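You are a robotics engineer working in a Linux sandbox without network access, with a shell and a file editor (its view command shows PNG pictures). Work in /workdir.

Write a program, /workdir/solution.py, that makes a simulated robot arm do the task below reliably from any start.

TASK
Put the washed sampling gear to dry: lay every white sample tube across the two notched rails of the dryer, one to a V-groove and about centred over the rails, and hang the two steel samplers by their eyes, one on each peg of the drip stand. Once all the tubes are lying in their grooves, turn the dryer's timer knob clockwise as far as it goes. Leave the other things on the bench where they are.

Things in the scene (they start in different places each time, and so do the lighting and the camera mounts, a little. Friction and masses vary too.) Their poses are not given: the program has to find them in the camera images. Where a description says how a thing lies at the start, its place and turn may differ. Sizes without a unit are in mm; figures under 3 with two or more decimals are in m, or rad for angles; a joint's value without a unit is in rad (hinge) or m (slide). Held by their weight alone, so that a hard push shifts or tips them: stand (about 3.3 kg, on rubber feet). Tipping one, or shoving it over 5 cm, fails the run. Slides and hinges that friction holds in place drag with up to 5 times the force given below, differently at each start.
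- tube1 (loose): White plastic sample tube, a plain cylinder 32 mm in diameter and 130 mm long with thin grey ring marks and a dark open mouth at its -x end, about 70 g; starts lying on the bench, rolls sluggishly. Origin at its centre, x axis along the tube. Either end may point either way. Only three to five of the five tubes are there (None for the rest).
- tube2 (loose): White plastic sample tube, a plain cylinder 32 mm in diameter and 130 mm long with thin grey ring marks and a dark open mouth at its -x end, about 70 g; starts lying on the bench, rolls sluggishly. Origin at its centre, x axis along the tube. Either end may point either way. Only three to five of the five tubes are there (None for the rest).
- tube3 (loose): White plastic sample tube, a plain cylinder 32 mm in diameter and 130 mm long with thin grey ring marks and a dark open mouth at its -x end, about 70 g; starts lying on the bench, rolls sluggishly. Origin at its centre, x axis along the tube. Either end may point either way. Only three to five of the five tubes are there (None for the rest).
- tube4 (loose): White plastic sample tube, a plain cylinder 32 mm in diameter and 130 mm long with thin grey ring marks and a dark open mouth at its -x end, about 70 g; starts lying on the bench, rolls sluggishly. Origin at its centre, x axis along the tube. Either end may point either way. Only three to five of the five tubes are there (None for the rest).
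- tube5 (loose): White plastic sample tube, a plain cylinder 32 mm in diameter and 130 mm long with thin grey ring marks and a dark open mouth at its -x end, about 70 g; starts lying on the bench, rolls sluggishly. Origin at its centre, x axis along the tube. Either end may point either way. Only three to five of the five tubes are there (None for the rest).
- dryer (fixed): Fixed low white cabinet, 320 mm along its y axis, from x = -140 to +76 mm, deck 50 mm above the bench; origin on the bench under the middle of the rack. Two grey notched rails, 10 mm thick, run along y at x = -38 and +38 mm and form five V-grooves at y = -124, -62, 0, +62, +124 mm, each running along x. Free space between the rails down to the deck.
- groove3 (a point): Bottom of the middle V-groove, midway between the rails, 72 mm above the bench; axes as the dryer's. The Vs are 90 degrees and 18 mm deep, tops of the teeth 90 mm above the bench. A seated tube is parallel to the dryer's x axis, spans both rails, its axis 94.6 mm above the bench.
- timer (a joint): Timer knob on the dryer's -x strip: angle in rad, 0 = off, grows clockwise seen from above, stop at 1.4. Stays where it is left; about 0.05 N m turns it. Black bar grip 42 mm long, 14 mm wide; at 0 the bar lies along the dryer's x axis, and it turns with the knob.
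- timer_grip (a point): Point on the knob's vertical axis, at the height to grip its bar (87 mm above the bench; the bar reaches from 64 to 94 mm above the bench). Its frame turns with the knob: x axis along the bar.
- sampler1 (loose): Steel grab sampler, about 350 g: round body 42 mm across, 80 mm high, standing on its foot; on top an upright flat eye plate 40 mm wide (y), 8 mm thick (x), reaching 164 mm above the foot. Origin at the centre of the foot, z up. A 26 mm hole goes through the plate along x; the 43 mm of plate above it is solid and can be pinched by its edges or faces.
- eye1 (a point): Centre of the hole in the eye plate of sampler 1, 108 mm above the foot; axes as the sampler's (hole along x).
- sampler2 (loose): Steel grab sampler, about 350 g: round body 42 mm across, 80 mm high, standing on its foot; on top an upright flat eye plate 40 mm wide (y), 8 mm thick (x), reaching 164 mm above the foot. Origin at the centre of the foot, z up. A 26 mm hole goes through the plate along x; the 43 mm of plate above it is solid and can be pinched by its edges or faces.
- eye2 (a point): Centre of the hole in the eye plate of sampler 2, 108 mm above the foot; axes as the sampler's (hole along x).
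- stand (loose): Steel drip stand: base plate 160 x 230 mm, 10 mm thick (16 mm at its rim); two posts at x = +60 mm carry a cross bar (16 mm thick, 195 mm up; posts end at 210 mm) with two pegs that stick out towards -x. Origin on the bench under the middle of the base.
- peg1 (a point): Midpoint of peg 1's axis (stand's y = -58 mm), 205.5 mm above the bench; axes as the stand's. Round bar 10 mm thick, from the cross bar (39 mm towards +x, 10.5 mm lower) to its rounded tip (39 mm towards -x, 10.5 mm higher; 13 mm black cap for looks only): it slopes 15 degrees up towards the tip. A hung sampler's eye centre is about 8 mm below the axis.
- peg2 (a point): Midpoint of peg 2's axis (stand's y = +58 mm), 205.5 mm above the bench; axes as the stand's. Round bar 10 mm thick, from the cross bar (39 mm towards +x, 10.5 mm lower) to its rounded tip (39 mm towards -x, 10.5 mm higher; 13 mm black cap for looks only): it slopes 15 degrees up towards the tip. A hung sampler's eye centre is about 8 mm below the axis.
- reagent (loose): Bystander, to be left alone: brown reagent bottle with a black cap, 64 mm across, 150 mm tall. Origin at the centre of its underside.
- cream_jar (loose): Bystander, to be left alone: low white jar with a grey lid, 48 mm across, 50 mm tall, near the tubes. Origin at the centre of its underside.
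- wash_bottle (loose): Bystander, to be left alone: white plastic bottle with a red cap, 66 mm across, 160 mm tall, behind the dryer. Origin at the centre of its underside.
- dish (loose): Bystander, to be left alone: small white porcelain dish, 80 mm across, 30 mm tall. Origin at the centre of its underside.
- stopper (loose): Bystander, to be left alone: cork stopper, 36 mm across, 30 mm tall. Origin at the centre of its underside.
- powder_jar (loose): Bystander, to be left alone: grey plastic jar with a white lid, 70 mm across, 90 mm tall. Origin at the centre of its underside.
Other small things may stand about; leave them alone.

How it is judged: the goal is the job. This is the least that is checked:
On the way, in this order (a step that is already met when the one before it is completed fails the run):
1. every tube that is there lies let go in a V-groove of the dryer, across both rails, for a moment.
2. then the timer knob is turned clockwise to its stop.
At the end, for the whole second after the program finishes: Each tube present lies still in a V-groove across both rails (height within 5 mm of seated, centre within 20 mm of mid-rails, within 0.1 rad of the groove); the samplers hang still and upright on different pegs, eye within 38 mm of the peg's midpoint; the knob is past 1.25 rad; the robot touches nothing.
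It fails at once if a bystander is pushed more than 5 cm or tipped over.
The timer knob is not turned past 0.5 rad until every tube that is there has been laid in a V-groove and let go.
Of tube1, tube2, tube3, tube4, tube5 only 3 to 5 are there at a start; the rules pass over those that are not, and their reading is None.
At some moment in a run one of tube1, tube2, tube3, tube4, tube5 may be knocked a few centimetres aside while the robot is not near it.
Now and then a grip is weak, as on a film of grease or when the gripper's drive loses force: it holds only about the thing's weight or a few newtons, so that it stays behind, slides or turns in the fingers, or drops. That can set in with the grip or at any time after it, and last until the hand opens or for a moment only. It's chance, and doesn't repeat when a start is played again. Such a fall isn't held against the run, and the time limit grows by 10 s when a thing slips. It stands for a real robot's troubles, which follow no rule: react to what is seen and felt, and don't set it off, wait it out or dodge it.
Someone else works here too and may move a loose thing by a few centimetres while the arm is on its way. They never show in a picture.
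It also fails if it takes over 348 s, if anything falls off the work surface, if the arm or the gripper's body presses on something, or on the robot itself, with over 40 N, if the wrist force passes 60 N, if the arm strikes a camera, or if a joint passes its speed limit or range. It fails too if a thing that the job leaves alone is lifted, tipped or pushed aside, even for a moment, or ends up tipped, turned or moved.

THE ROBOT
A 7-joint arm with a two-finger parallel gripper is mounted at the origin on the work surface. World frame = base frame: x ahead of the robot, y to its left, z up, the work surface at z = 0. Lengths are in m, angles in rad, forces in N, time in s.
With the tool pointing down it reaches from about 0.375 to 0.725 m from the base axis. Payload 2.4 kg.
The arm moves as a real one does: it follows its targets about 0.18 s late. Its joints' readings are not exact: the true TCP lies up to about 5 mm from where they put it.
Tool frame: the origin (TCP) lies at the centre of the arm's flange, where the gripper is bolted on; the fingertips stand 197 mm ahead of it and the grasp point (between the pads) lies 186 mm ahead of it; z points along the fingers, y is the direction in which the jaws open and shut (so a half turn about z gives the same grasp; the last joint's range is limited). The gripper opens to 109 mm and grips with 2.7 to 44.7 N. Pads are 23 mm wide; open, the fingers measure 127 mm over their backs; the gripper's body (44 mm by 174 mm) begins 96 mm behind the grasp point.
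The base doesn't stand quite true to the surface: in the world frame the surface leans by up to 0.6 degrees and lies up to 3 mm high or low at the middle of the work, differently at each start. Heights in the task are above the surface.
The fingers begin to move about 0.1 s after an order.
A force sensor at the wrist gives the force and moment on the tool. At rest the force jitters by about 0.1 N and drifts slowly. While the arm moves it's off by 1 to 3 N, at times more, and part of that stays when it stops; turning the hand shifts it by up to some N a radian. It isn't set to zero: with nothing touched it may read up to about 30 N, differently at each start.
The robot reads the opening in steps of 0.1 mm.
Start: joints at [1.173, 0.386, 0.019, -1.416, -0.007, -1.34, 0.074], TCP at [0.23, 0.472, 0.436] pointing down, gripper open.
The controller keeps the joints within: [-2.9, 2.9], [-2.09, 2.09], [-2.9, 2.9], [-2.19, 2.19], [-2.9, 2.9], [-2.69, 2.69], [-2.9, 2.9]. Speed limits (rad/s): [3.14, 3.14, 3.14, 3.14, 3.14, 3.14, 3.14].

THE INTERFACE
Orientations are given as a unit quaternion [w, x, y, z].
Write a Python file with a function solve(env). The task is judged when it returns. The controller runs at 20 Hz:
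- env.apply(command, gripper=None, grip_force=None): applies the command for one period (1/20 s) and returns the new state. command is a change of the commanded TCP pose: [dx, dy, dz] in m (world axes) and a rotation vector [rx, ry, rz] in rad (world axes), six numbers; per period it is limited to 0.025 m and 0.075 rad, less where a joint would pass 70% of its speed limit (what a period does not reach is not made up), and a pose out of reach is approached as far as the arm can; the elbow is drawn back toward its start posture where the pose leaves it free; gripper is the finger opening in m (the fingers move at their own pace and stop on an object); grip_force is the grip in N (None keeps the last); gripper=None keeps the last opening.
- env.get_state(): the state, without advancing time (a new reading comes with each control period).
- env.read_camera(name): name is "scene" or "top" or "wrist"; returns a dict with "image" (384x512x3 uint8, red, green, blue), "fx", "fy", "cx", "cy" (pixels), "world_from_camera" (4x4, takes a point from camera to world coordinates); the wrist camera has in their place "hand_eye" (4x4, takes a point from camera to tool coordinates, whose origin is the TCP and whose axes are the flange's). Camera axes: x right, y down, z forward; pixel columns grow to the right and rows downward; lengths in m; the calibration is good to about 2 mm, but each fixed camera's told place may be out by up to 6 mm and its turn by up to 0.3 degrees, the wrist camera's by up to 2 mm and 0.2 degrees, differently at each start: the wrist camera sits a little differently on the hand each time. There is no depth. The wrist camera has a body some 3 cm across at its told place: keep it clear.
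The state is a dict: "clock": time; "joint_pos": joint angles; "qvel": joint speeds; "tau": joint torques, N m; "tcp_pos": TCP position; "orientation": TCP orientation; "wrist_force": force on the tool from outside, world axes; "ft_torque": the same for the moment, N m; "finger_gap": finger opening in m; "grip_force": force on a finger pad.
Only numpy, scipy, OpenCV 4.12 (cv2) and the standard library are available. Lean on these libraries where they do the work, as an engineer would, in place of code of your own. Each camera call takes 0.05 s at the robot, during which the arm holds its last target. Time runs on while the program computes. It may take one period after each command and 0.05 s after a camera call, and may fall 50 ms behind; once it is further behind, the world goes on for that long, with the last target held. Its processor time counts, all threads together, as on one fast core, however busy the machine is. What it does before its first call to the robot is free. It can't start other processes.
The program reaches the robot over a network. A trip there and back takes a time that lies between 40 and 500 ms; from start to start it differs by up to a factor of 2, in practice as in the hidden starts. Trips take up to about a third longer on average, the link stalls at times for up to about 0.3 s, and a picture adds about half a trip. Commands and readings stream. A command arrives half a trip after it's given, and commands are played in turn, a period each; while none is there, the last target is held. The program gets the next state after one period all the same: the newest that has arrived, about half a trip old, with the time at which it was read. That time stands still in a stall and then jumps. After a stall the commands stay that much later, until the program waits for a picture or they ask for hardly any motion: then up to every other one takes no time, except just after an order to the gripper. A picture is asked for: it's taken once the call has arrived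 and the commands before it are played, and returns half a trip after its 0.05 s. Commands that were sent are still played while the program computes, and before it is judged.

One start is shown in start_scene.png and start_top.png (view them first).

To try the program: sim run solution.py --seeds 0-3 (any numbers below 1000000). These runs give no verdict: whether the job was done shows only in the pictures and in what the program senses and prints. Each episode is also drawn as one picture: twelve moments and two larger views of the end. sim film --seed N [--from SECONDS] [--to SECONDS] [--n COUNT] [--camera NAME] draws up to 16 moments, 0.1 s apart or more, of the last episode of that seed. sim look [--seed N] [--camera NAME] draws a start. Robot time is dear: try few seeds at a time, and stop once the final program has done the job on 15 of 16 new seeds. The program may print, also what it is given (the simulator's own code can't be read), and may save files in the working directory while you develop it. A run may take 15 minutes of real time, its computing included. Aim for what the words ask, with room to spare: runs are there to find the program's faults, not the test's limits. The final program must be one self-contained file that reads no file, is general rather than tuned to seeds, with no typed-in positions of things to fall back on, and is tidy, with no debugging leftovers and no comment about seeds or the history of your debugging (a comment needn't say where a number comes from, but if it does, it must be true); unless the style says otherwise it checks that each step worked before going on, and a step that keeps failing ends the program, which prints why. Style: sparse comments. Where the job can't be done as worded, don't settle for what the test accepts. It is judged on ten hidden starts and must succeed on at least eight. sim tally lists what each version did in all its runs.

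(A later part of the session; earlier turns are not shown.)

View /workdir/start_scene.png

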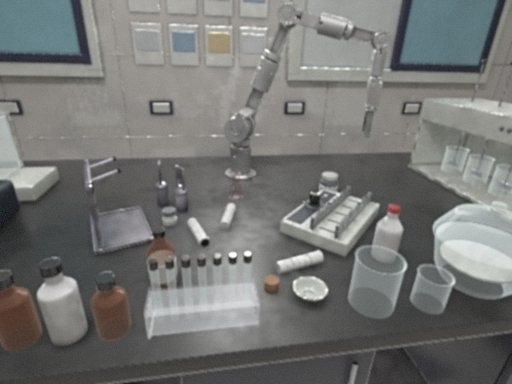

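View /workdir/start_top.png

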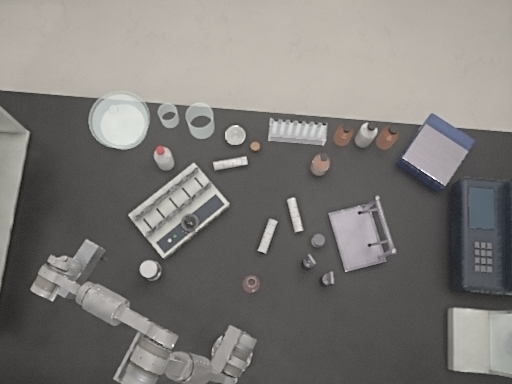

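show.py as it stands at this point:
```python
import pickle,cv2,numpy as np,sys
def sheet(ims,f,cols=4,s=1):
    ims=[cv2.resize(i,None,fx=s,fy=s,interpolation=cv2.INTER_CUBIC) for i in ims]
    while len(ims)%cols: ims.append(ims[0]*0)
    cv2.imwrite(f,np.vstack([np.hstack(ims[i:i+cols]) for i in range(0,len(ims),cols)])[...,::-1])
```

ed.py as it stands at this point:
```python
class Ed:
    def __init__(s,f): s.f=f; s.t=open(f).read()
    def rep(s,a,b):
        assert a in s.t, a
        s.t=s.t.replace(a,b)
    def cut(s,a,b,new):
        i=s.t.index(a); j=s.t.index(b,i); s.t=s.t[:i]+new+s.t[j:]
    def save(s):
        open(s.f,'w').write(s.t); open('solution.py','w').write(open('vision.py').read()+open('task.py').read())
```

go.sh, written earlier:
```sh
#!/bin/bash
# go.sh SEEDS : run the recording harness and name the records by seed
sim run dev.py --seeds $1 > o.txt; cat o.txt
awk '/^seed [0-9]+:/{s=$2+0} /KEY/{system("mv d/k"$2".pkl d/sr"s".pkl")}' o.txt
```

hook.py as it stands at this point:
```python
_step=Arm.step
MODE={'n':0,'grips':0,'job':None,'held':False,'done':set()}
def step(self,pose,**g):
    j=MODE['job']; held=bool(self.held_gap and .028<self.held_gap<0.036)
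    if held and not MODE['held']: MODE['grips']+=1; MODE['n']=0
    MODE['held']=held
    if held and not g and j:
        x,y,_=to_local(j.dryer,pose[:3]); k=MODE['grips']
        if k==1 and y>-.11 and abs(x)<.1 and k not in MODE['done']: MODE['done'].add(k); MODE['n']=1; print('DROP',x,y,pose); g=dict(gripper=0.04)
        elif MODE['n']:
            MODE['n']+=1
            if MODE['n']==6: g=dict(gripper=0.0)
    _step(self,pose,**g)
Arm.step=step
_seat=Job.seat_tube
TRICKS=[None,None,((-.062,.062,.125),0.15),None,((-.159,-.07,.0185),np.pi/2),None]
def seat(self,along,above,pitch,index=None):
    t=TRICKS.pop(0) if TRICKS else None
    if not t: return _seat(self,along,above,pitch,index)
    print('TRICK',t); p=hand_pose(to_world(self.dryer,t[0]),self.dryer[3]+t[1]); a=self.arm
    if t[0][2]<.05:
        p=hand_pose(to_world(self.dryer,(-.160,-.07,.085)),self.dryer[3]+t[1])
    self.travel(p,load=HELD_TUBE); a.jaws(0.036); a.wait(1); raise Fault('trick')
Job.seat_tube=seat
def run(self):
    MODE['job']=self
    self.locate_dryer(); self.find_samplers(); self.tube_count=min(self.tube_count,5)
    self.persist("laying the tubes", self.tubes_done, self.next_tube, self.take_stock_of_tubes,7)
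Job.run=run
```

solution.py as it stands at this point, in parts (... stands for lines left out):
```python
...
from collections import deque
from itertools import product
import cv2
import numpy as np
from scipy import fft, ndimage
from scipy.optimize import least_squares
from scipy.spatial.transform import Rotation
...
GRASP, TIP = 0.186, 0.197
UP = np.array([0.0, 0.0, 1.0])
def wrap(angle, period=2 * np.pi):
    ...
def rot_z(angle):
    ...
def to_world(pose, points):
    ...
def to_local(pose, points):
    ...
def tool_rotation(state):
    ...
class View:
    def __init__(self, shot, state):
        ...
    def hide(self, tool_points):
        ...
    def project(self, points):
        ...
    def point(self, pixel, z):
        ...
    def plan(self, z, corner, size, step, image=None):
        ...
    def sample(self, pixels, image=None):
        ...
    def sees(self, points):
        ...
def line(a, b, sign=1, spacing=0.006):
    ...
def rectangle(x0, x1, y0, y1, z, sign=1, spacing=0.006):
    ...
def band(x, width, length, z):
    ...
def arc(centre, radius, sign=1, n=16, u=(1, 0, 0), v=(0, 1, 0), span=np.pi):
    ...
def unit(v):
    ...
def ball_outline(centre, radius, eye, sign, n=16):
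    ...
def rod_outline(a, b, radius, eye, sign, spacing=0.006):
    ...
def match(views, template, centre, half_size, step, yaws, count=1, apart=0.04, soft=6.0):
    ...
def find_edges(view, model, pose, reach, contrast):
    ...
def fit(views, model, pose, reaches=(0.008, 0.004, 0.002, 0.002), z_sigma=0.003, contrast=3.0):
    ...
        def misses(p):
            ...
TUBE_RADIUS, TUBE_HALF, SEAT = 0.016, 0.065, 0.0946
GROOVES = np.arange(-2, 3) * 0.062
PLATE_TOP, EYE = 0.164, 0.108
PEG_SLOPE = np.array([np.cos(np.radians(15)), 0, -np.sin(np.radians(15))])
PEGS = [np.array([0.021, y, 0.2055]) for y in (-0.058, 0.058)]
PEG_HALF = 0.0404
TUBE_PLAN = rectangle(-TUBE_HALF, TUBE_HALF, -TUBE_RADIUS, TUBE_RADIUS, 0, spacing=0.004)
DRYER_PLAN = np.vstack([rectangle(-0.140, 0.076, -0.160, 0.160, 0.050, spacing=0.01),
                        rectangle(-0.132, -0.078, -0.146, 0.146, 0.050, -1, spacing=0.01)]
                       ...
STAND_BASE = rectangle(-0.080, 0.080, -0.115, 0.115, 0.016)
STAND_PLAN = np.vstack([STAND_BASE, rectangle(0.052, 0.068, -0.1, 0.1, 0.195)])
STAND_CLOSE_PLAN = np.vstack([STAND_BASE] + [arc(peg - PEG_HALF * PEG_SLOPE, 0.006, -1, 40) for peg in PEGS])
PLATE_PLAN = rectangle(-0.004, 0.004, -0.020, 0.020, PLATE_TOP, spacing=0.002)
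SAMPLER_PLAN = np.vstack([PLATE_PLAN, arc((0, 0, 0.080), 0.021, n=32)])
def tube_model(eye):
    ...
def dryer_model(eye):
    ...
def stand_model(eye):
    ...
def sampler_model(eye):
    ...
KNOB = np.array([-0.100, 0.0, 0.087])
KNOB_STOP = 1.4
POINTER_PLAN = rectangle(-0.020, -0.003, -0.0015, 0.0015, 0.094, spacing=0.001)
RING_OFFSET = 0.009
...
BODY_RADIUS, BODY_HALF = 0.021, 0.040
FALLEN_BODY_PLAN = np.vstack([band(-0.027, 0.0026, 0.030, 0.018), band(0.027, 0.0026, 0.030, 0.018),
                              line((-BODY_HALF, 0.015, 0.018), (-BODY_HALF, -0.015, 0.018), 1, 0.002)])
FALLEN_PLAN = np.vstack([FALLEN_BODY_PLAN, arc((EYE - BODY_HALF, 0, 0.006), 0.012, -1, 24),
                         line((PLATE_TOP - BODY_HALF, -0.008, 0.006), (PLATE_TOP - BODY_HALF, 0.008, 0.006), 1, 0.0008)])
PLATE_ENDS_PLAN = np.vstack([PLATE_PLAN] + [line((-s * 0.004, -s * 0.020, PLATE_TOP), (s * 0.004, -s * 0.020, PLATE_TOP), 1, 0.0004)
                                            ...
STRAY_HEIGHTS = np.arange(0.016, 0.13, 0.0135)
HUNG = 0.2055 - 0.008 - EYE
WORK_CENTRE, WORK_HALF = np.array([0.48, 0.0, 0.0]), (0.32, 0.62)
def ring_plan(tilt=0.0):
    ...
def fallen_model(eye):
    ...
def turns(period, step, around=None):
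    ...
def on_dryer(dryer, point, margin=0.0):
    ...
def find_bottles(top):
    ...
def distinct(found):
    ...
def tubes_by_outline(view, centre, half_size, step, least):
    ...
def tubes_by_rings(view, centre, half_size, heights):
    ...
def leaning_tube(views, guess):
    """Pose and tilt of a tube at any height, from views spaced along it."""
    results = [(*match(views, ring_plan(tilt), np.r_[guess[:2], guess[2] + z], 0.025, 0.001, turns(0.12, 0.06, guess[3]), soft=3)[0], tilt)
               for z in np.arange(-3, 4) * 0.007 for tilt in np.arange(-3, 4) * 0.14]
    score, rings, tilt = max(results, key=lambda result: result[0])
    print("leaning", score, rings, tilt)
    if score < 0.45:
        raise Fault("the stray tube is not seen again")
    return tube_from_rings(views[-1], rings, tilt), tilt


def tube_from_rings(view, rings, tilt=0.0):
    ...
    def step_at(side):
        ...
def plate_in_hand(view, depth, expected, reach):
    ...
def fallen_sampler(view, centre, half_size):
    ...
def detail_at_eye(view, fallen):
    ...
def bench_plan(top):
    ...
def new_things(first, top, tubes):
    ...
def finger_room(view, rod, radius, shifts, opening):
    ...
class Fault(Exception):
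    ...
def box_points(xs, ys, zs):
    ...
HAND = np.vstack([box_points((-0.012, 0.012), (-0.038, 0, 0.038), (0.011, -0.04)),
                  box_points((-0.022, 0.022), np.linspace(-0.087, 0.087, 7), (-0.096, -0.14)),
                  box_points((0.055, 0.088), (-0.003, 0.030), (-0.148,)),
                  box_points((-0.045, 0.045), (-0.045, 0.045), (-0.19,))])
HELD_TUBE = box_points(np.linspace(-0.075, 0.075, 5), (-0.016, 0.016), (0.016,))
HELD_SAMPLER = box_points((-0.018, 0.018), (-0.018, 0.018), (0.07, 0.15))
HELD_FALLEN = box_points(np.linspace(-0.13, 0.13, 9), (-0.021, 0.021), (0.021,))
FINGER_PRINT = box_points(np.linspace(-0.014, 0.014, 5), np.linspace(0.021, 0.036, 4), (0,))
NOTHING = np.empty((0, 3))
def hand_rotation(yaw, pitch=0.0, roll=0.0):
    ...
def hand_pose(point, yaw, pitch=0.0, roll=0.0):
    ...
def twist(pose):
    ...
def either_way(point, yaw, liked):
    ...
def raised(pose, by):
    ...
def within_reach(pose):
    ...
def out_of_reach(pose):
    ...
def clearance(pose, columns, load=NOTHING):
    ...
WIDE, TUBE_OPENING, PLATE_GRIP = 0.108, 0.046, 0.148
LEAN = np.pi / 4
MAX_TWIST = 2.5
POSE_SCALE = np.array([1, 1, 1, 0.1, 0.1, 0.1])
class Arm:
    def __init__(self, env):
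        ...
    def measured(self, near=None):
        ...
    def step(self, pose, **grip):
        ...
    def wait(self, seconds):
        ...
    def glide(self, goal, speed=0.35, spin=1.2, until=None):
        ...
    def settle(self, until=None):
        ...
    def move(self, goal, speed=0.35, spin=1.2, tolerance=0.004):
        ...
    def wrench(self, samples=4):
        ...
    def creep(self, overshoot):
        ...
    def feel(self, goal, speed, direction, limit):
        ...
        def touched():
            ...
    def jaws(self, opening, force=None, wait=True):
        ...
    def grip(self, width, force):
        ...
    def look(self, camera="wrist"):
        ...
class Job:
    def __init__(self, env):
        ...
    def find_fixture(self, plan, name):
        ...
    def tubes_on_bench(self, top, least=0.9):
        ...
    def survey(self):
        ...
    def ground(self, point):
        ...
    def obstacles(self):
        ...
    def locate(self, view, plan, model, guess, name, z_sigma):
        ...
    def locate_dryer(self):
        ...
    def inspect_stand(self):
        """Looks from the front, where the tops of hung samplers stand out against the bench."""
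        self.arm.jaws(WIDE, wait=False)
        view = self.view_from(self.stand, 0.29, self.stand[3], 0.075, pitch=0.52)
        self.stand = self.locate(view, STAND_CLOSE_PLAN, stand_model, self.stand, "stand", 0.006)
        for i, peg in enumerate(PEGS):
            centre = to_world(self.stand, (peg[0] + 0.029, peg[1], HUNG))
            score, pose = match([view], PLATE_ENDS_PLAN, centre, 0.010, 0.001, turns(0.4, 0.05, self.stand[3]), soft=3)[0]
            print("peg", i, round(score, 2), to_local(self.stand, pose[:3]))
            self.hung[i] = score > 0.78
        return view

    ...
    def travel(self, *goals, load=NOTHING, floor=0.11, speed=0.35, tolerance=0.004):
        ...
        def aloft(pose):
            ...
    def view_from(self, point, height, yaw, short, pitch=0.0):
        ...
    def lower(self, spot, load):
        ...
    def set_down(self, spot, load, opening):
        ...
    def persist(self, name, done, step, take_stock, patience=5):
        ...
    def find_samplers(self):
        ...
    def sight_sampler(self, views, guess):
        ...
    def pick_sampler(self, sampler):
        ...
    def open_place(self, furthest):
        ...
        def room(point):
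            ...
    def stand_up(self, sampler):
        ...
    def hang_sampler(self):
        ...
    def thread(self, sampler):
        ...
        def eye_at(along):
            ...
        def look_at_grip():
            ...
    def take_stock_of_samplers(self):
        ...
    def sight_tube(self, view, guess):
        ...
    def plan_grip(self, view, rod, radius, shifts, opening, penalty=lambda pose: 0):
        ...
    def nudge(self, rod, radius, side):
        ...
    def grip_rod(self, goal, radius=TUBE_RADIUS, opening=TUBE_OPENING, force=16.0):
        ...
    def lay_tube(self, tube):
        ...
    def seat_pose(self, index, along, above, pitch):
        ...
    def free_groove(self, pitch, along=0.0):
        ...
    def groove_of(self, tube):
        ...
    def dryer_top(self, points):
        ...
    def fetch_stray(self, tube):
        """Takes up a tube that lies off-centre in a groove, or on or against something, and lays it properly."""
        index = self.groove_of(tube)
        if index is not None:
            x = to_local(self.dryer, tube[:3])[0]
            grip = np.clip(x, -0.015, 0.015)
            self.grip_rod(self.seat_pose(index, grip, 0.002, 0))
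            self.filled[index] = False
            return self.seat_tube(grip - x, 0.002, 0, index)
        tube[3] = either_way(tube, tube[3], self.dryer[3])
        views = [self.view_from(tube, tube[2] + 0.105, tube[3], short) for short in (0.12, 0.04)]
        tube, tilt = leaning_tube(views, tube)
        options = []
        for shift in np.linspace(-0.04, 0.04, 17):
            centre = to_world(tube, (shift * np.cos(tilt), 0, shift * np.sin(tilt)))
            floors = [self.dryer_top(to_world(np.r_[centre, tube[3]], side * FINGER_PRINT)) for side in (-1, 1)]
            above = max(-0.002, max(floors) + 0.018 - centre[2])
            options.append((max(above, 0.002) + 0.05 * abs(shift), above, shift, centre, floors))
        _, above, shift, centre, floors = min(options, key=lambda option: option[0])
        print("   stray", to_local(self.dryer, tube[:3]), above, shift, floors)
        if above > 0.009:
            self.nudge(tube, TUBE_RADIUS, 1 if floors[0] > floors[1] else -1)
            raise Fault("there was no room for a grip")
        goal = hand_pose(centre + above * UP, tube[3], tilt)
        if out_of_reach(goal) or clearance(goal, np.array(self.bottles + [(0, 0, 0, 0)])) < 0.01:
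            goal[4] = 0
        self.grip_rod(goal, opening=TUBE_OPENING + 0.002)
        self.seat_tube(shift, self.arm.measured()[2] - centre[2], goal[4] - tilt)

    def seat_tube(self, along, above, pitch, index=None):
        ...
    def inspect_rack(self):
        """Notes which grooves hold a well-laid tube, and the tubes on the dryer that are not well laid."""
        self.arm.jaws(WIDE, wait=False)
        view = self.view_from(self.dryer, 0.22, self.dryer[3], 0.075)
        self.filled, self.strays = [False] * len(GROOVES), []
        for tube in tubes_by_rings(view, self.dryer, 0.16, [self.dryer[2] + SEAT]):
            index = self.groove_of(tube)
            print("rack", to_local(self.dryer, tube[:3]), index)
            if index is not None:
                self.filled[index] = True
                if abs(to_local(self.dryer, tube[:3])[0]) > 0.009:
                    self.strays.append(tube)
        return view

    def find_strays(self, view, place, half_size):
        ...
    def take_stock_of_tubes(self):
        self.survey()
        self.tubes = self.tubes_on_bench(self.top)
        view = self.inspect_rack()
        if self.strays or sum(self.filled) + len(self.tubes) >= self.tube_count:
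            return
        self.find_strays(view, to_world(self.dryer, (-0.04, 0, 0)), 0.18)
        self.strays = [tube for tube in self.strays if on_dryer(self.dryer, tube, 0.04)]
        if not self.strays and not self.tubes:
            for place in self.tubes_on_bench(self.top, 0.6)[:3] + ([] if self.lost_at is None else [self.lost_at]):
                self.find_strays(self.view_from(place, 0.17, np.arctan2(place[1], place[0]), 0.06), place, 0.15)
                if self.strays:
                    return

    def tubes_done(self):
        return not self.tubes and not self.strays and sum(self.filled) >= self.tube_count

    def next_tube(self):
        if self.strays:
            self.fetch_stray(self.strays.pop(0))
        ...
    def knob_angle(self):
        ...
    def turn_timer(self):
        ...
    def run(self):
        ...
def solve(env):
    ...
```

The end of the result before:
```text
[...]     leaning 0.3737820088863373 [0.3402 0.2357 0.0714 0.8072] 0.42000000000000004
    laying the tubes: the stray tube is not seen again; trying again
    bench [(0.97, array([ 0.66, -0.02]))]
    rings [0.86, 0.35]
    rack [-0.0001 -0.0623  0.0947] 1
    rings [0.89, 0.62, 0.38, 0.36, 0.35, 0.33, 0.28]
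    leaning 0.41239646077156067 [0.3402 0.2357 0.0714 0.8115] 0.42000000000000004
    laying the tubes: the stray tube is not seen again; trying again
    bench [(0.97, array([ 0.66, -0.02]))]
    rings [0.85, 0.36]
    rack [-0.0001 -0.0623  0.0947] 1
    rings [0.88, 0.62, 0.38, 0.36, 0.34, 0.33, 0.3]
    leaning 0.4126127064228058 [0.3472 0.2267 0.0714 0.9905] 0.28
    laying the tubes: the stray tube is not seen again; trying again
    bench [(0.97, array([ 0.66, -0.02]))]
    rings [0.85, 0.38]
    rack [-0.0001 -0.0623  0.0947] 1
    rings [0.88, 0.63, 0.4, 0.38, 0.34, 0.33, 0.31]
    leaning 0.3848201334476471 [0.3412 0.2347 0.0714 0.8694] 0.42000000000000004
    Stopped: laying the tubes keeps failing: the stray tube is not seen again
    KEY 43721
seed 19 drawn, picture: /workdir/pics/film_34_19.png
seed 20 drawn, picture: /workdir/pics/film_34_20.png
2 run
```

```bash
cd /workdir; python3 -c "
from show import *
ims=[]
for k in (19,20):
    p,l=pickle.load(open(f'd/sr{k}.pkl','rb'))
    T=[i for i,x in enumerate(p) if x[0]=='top'][1:]
    sel=[T[0],T[0]+1,-5,-4,-3,-2,-1,T[-1]]
    for i in sel: ims+=[p[i][1]['image'] if p[i][0]=='wrist' else cv2.resize(p[i][1]['image'][110:302,110:366],None,fx=2,fy=2,interpolation=cv2.INTER_CUBIC)]
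sheet(ims,'a.png',4)"; wc -l solution.py
```

View /workdir/a.png

```text
1214 solution.py
```

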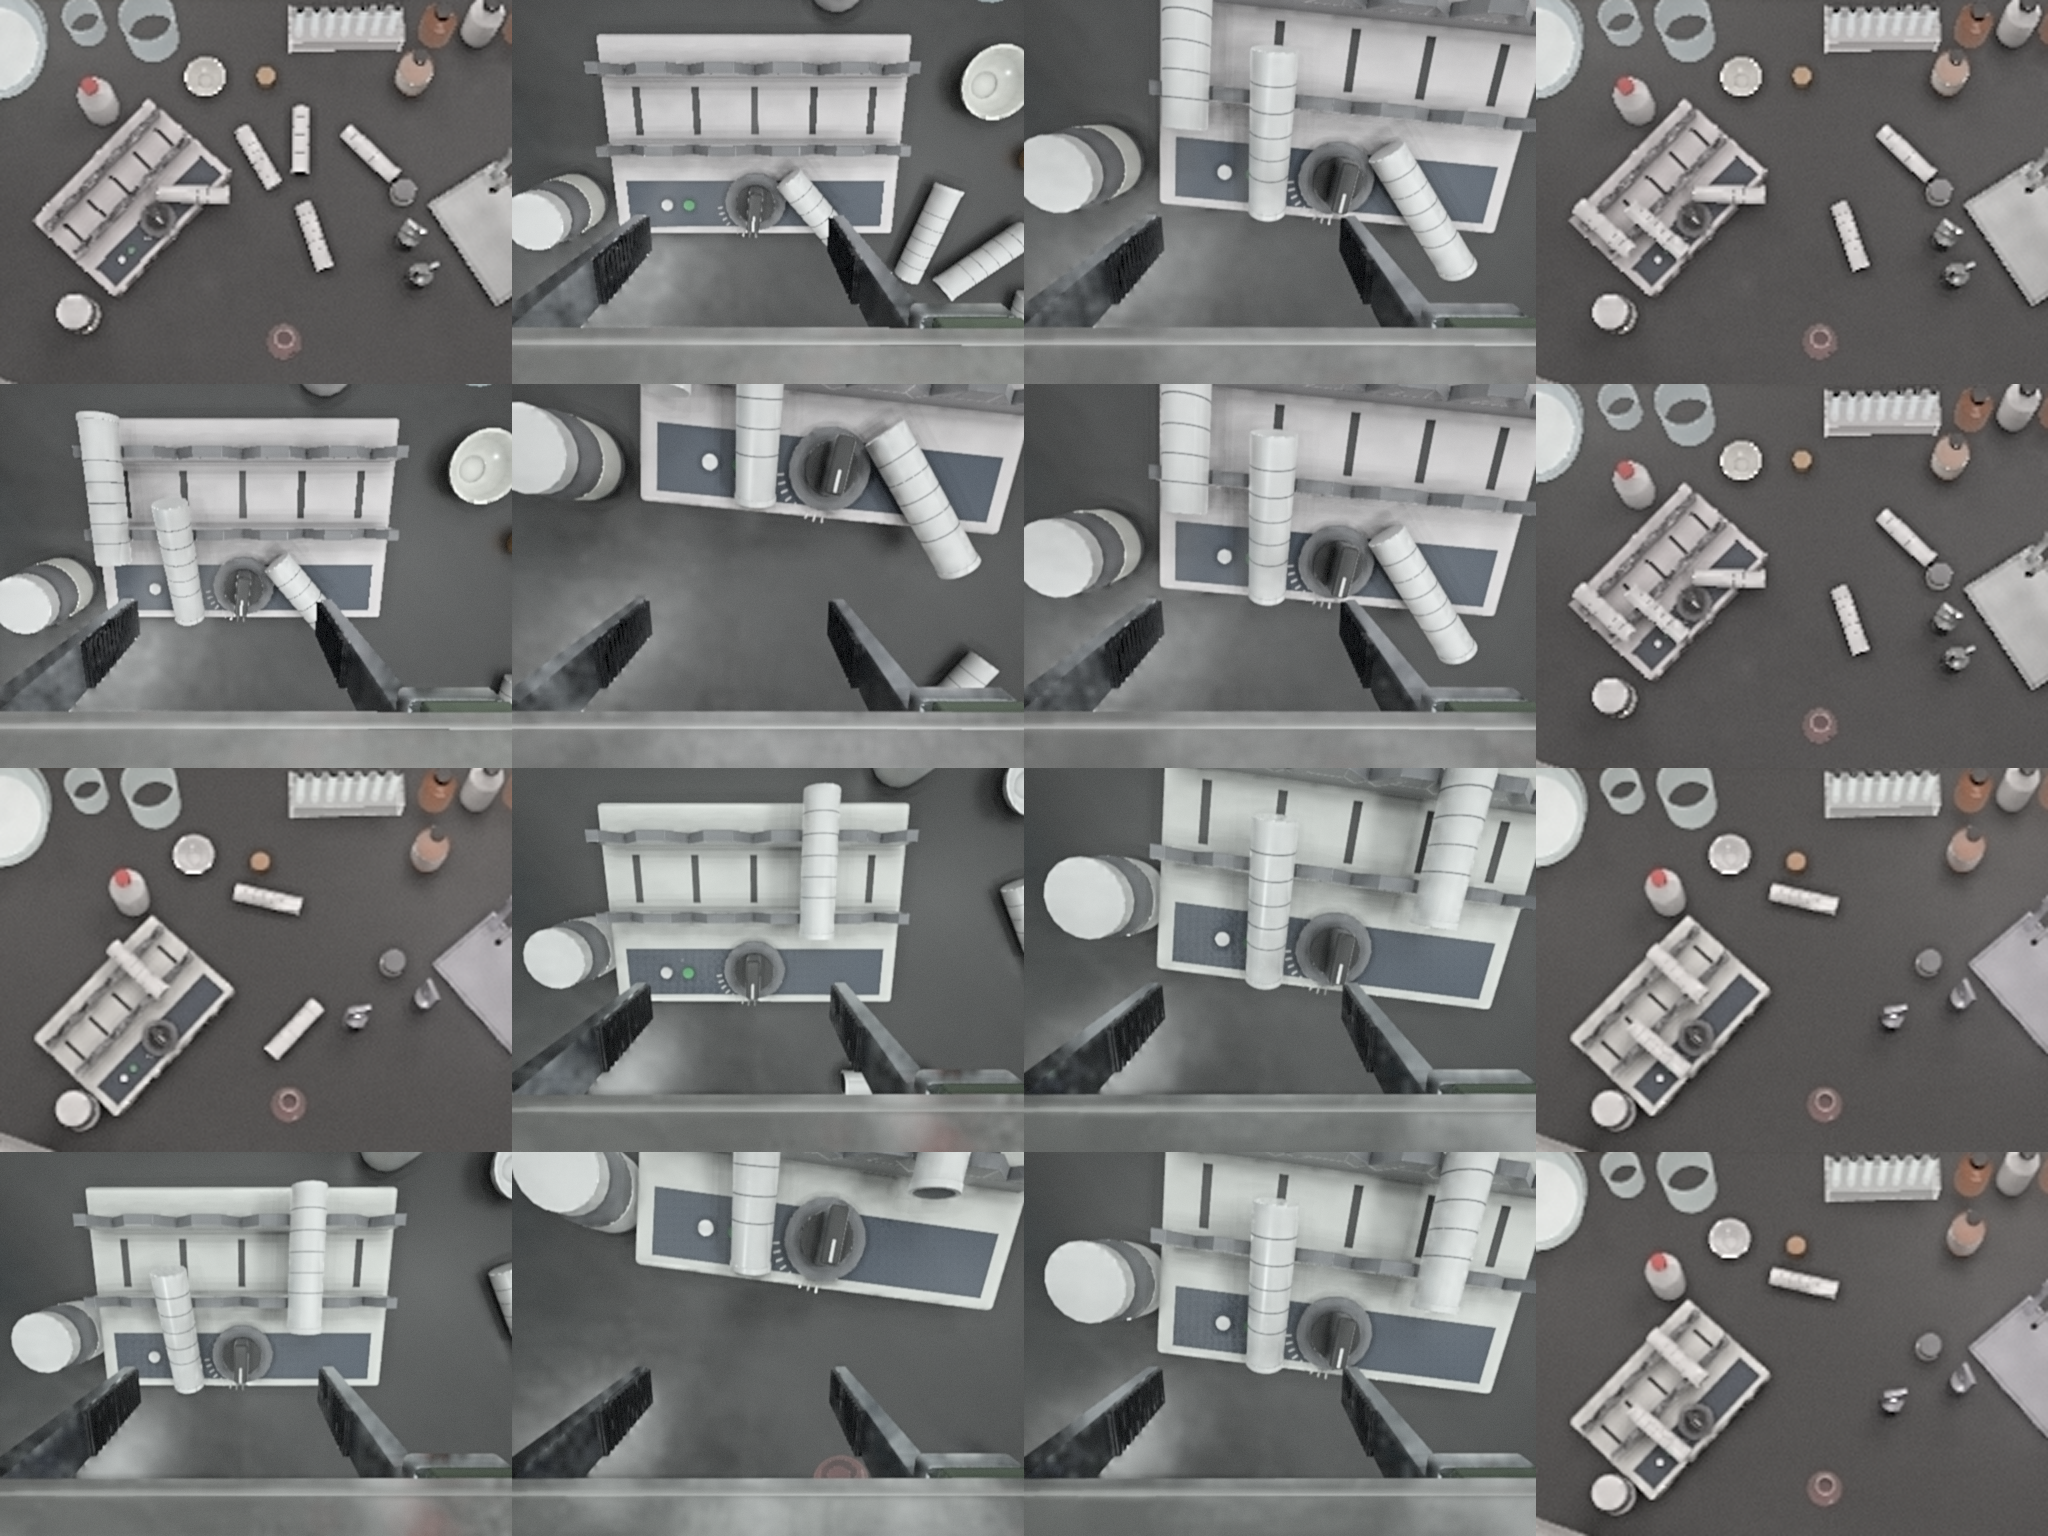

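```bash
cd /workdir; python3 - <<'E'
from ed import Ed
e=Ed('task.py')
e.rep("tube[2] + 0.105, tube[3], short) for short in (0.12, 0.04)]","tube[2] + 0.125, tube[3], short) for short in (-0.025, 0.06)]")
e.rep("        tube[3] = either_way(tube, tube[3], self.dryer[3])\n","        self.arm.jaws(WIDE, wait=False)\n        tube[3] = either_way(tube, tube[3], self.dryer[3])\n")
e.rep("for z in np.arange(-3, 4) * 0.007 for tilt","for z in np.arange(-4, 8) * 0.007 for tilt")
e.cut("        self.find_strays(view, to_world(self.dryer, (-0.04","    def tubes_done",'''        panel = to_world(self.dryer, (-0.09, 0, 0))
        self.find_strays(self.view_from(panel, 0.23, self.dryer[3], 0.06), panel, 0.19)
        if not self.strays:
            self.find_strays(view, self.dryer, 0.17)
        self.strays = [tube for tube in self.strays if on_dryer(self.dryer, tube, 0.04)]
        if not self.strays and not self.tubes:
            for place in self.tubes_on_bench(self.top, 0.6)[:3] + ([] if self.lost_at is None else [self.lost_at]):
                self.find_strays(self.view_from(place, 0.17, np.arctan2(place[1], place[0]), 0.06), place, 0.15)
                if self.strays:
                    return

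''')
e.save()
E
sed -i 's/^TRICKS=.*/TRICKS=[None,None,((-.062,.0,.125),0.15),None,((-.159,-.07,.0185),np.pi\/2),None]/; s/(-.062,.0,.125)/(-.062,-.062,.125)/' hook.py; sed -i 's/self.dryer,(-.160,-.07,.085)/self.dryer,(-.159,-.07,.072)/' hook.py; ./go.sh 19-20 | grep -v -e "^    cand" -e "^    peg" -e "^    rings"
```

```text
seed 19: stopped at 127.72 s: the force at the wrist passed 60 N (127.72 s, 4.31 s of it while the program computed)
  peaks (forces smoothed over 0.04 s; joint_speed as a share of its limit): {'wrist_N': 60.7, 'joint_speed': 0.55}; upsets: ['tube5 knocked at 12.7 s']
  printed:
    bench [(0.98, array([ 0.62, -0.22])), (0.98, array([0.44, 0.09])), (0.98, array([ 0.65, -0.08])), (0.97, array([ 0.46, -0.1 ])), (0.97, array([0.65, 0.02]))]
    dryer 0.82 0.92 [ 0.5478  0.2583 -0.005   0.8124]
    stand 0.79 0.92 [ 0.4541 -0.4554 -0.0045  5.2501]
    places [0.8, 0.78, 0.68, 0.68] [array([ 0.45 , -0.278]), array([ 0.378, -0.294])]
    tube 0.91 0.88 0.86 [0.4232 0.0874 0.0112 2.2571]
       spare 0.007 [0.    0.    0.002] [0. 0. 0.] [0.032 0.05 ]
    DROP -0.09670834504411562 -0.10424730637437353 [0.557  0.1164 0.13   1.477  0.     0.    ]
    laying the tubes: it slipped out of the fingers; trying again
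    bench [(0.98, array([ 0.62, -0.22])), (0.97, array([ 0.46, -0.1 ])), (0.97, array([ 0.65, -0.08])), (0.96, array([0.62, 0.  ]))]
    leaning 0.8087201118469238 [0.5234 0.1248 0.065  1.5164] 0.0
       stray [-0.1208 -0.0801  0.07  ] -0.002 0.0 [np.float64(0.04498519798718481), np.float64(0.04498519798718481)]
       seat 4 True [ 0.002  -0.0023  0.0033]
    bench [(0.98, array([ 0.62, -0.22])), (0.97, array([ 0.46, -0.1 ])), (0.97, array([ 0.65, -0.08])), (0.96, array([0.62, 0.  ]))]
    rack [0.0013 0.1187 0.0946] 4
    tube 0.92 0.99 0.84 [ 0.6051 -0.0026  0.0113  0.5018]
       spare 0.007 [0.    0.    0.002] [0. 0. 0.] [0.022 0.027]
    TRICK ((-0.062, -0.062, 0.125), 0.15)
    laying the tubes: trick; trying again
    bench [(0.98, array([ 0.62, -0.22])), (0.97, array([ 0.46, -0.1 ])), (0.97, array([ 0.65, -0.08]))]
    rack [0.0014 0.1202 0.0947] 4
    leaning 0.5667507648468018 [0.5382 0.1587 0.079  0.8254] 0.28
       stray [-0.07   -0.0614  0.0865] -0.002 0.0 [np.float64(0.04498519798718481), np.float64(0.05098519798718481)]
       seat 3 True [ 0.0014 -0.0019  0.0003]
    bench [(0.98, array([ 0.62, -0.22])), (0.97, array([ 0.46, -0.1 ])), (0.97, array([ 0.65, -0.08])), (0.93, array([0.48, 0.36])), (0.9, array([0.53, 0.32]))]
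    rack [0.0012 0.1146 0.0946] 4
    rack [0.0039 0.061  0.0947] 3
    tube 0.91 0.91 0.86 [ 0.6384 -0.0857  0.0113  3.0854]
       spare 0.007 [0.    0.    0.002] [0. 0. 0.] [0.043 0.05 ]
    TRICK ((-0.159, -0.07, 0.0185), 1.5707963267948966)
    laying the tubes: trick; trying again
    bench [(0.98, array([ 0.62, -0.22])), (0.97, array([ 0.46, -0.1 ])), (0.97, array([0.5, 0.1])), (0.94, array([0.48, 0.36])), (0.92, array([0.53, 0.32]))]
    rack [0.0014 0.1187 0.0946] 4
    rack [0.0041 0.0574 0.0946] 3
    tube 0.88 0.88 0.78 [0.491  0.0905 0.0112 2.3793]
       spare -0.002 [0.    0.    0.002] [-0.  0.  0.] [-0.002  0.05 ]
    KEY 69232
seed 20: ran (147.37 s, 3.82 s of it while the program computed)
  peaks (forces smoothed over 0.04 s; joint_speed as a share of its limit): {'wrist_N': 25.85, 'joint_speed': 0.59}; upsets: ['tube1 was moved 26 mm at 4.5 s']
  printed:
    bench [(0.98, array([ 0.42, -0.09])), (0.97, array([ 0.66, -0.02])), (0.97, array([0.57, 0.07]))]
    dryer 0.85 0.95 [ 0.4491  0.2604 -0.0064  0.7991]
    stand 0.8 0.92 [ 0.4757 -0.4651  0.0013  5.3791]
    places [0.9, 0.84, 0.71, 0.64] [array([ 0.408, -0.182]), array([ 0.442, -0.314])]
    tube 0.9 0.88 0.87 [0.5668 0.0751 0.0125 0.875 ]
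       spare 0.007 [0.    0.    0.002] [0. 0. 0.] [0.05  0.016]
    DROP -0.00011093503352884339 -0.10385 [0.5234 0.1879 0.202  0.7991 0.     0.    ]
    laying the tubes: it slipped out of the fingers; trying again
    bench [(0.98, array([ 0.4 , -0.07])), (0.97, array([ 0.66, -0.02]))]
    rack [ 0.0126 -0.0625  0.0947] 1
       seat 1 False [-0.0001  0.0003 -0.0002]
    bench [(0.98, array([ 0.4 , -0.07])), (0.97, array([ 0.66, -0.02]))]
    rack [ 0.     -0.0623  0.0947] 1
    tube 0.92 1.0 0.89 [ 0.3955 -0.0626  0.0146  2.3567]
       spare 0.007 [0.    0.    0.002] [-0.  0.  0.] [0.05 0.05]
    TRICK ((-0.062, -0.062, 0.125), 0.15)
    laying the tubes: trick; trying again
    bench [(0.97, array([ 0.66, -0.02])), (0.92, array([0.43, 0.15]))]
    rack [ 0.0014 -0.0624  0.0947] 1
    leaning 0.7132648229598999 [0.4208 0.1566 0.0645 1.6235] 0.0
       stray [-0.0999 -0.0585  0.071 ] -0.002 -0.010000000000000002 [np.float64(0.04357026132503217), np.float64(0.04357026132503217)]
       seat 4 True [ 0.0014 -0.0012  0.0001]
    bench [(0.97, array([ 0.66, -0.02]))]
    rack [0.0018 0.1223 0.0946] 4
    rack [ 0.0015 -0.0597  0.0947] 1
    tube 0.91 1.0 0.89 [ 0.6506 -0.0192  0.014   1.3083]
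       spare 0.007 [0.    0.    0.002] [-0.  0.  0.] [0.019 0.05 ]
    TRICK ((-0.159, -0.07, 0.0185), 1.5707963267948966)
    laying the tubes: trick; trying again
    bench [(0.96, array([0.38, 0.1 ]))]
    rack [0.0018 0.1223 0.0946] 4
    rack [ 0.0016 -0.0583  0.0946] 1
    tube 0.87 0.9 0.82 [0.3842 0.1035 0.0121 2.3723]
       spare -0.007999999999999998 [0.    0.    0.002] [-0.  0.  0.] [ 0.05  -0.008]
       nudge [-0.      0.0007  0.0014 -0.0001  0.0004 -0.0012]
    laying the tubes: there was no room for a grip; trying again
    bench [(0.98, array([0.37, 0.08]))]
    rack [ 0.0015 -0.0624  0.0947] 1
    rack [0.0017 0.1223 0.0946] 4
    tube 0.91 0.9 0.84 [0.3727 0.0921 0.0122 2.3724]
       spare 0.0010000000000000026 [0.    0.    0.002] [0. 0. 0.] [0.05  0.001]
       seat 3 False [ 0.0007 -0.0001  0.0004]
    bench []
    bench [(0.91, array([0.37, 0.36]))]
    rack [ 0.0014 -0.061   0.0946] 1
    rack [0.0006 0.0603 0.0946] 3
    rack [0.0016 0.1196 0.0946] 4
    KEY 43721
seed 19 drawn, picture: /workdir/pics/film_36_19.png
seed 20 drawn, picture: /workdir/pics/film_36_20.png
2 run
```

```bash
cd /workdir; python3 -c "
from show import *
from solution import *
np.set_printoptions(suppress=True,precision=4,linewidth=200)
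p,l=pickle.load(open('d/sr19.pkl','rb')); d=np.array([0.5478,0.2583,-0.005,0.8124])
for c,k,s in l[-24::1]: print(round(s['clock'],2),to_local(d,s['tcp_pos'])-(0,0,TIP),s['wrist_force'].round(1),round(s['finger_gap'],4),c[2].round(4))
print(to_local(d,[0.491,0.0905,0.0112]))
p2,l=pickle.load(open('d/sr20.pkl','rb'))
F=np.array([s['wrist_force'][2] for c,k,s in l]); i=F.argmax()
for c,k,s in l[i-14:i+30:2]: print(round(s['clock'],2),s['tcp_pos'],s['wrist_force'].round(1),round(s['finger_gap'],4),c[2].round(4))
sheet([p[-1][1]['image']],'a.png',1,2)
"
```

View /workdir/a.png

```text
126.46 [-0.1605 -0.075   0.062 ] [ -6.1 -12.8  11.6] 0.046 0.0
126.51 [-0.1606 -0.0749  0.057 ] [ -6.7 -12.3  12.2] 0.046 0.0
126.57 [-0.1606 -0.0749  0.0532] [ -6.9 -12.5  14.9] 0.046 0.0
126.62 [-0.1606 -0.0749  0.0531] [-11.8 -12.9  35.1] 0.046 0.0
126.67 [-0.1606 -0.0749  0.0531] [-13.9 -13.4  37.3] 0.046 0.0
126.72 [-0.1606 -0.0749  0.0531] [-14.7 -13.6  38.4] 0.046 0.0
126.77 [-0.1607 -0.0748  0.0531] [-15.  -13.4  39.3] 0.0459 -0.0015
126.82 [-0.1607 -0.0748  0.053 ] [-15.4 -13.5  40.2] 0.0459 -0.0029
126.87 [-0.1608 -0.0748  0.053 ] [-15.  -13.5  40.4] 0.0459 -0.0015
126.92 [-0.1608 -0.0747  0.053 ] [-15.2 -13.5  40.8] 0.0459 0.0
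126.97 [-0.1608 -0.0747  0.053 ] [-15.1 -13.7  41.7] 0.0459 0.0
127.02 [-0.1609 -0.0747  0.053 ] [-15.7 -13.6  44.7] 0.0459 0.0
127.08 [-0.1609 -0.0747  0.0529] [-17.7 -13.6  54.1] 0.0459 0.0
127.12 [-0.1609 -0.0747  0.0529] [-18.9 -13.8  55.8] 0.0459 0.0
127.14 [-0.1609 -0.0746  0.0529] [-19.7 -13.8  57.3] 0.0459 0.0
127.22 [-0.161  -0.0746  0.0528] [-21.7 -13.5  62.5] 0.0459 0.0
127.26 [-0.161  -0.0746  0.0528] [-22.  -13.5  63.5] 0.0459 0.0
127.28 [-0.161  -0.0746  0.0528] [-22.  -13.5  63.9] 0.0459 0.0
127.33 [-0.1611 -0.0746  0.0528] [-22.3 -13.6  64.5] 0.0459 0.0
127.41 [-0.1611 -0.0745  0.0528] [-22.2 -13.3  64.7] 0.0459 -0.0014
127.46 [-0.1611 -0.0745  0.0528] [-22.5 -13.5  64.7] 0.0459 -0.0028
127.5 [-0.1611 -0.0745  0.0528] [-22.4 -13.5  64.9] 0.0459 -0.0014
127.57 [-0.1611 -0.0745  0.0528] [-22.4 -13.6  65. ] 0.0459 0.0
127.62 [-0.1611 -0.0745  0.0528] [-22.6 -13.4  65.2] 0.0459 0.0
[-0.1609 -0.0742  0.0162]
116.31 [0.3729 0.0942 0.2263] [14.2 -1.8 22.8] 0.0005 -0.0001
116.42 [0.3716 0.0928 0.2263] [14.3 -1.9 23.6] 0.0005 -0.0001
116.52 [0.3703 0.0914 0.2262] [13.8 -1.6 25. ] 0.0005 -0.0001
116.62 [0.369  0.0901 0.2262] [14.2 -1.8 25.2] 0.0005 -0.0001
116.7 [0.368  0.0891 0.2262] [14.2 -1.9 26.4] 0.0005 -0.0
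116.82 [0.3666 0.0875 0.2262] [13.7 -1.8 27.6] 0.0005 0.0
116.88 [0.3657 0.0866 0.2262] [13.8 -1.4 27.9] 0.0005 0.0
117.02 [0.3644 0.085  0.2261] [13.3 -2.3 28.9] 0.0005 0.0
117.12 [0.3641 0.0847 0.2261] [13.5 -2.1 28. ] 0.0005 0.0
117.2 [0.364  0.0846 0.2261] [13.6 -1.9 28.2] 0.0005 0.0
117.32 [0.3639 0.0845 0.2261] [13.4 -1.9 28.2] 0.0005 0.0044
117.41 [0.3639 0.0845 0.2261] [13.6 -2.  25.3] 0.0005 0.0044
117.52 [0.3631 0.0838 0.2269] [15.5 -1.5  2.3] 0.0005 0.0044
117.62 [0.3609 0.0816 0.2319] [15.2 -2.4  2.3] 0.0005 0.0044
117.71 [0.3614 0.0818 0.2397] [15.8 -3.   1.6] 0.0005 0.0022
117.81 [0.3621 0.082  0.249 ] [15.3 -2.7  3. ] 0.0005 0.0
117.92 [0.3624 0.0821 0.2579] [14.5 -2.5  3. ] 0.0005 0.0
118.02 [0.3623 0.0821 0.262 ] [15.4 -2.3  3. ] 0.0005 0.0
118.11 [0.3622 0.0821 0.2633] [14.9 -2.3  2.5] 0.0005 0.0
118.22 [0.3622 0.0821 0.2638] [15.2 -2.6  2.3] 0.0005 0.0
118.32 [0.3622 0.0821 0.264 ] [14.9 -2.4  2.5] 0.0005 0.0
118.33 [0.3622 0.0821 0.264 ] [14.9 -2.7  2.5] 0.0005 0.0
```

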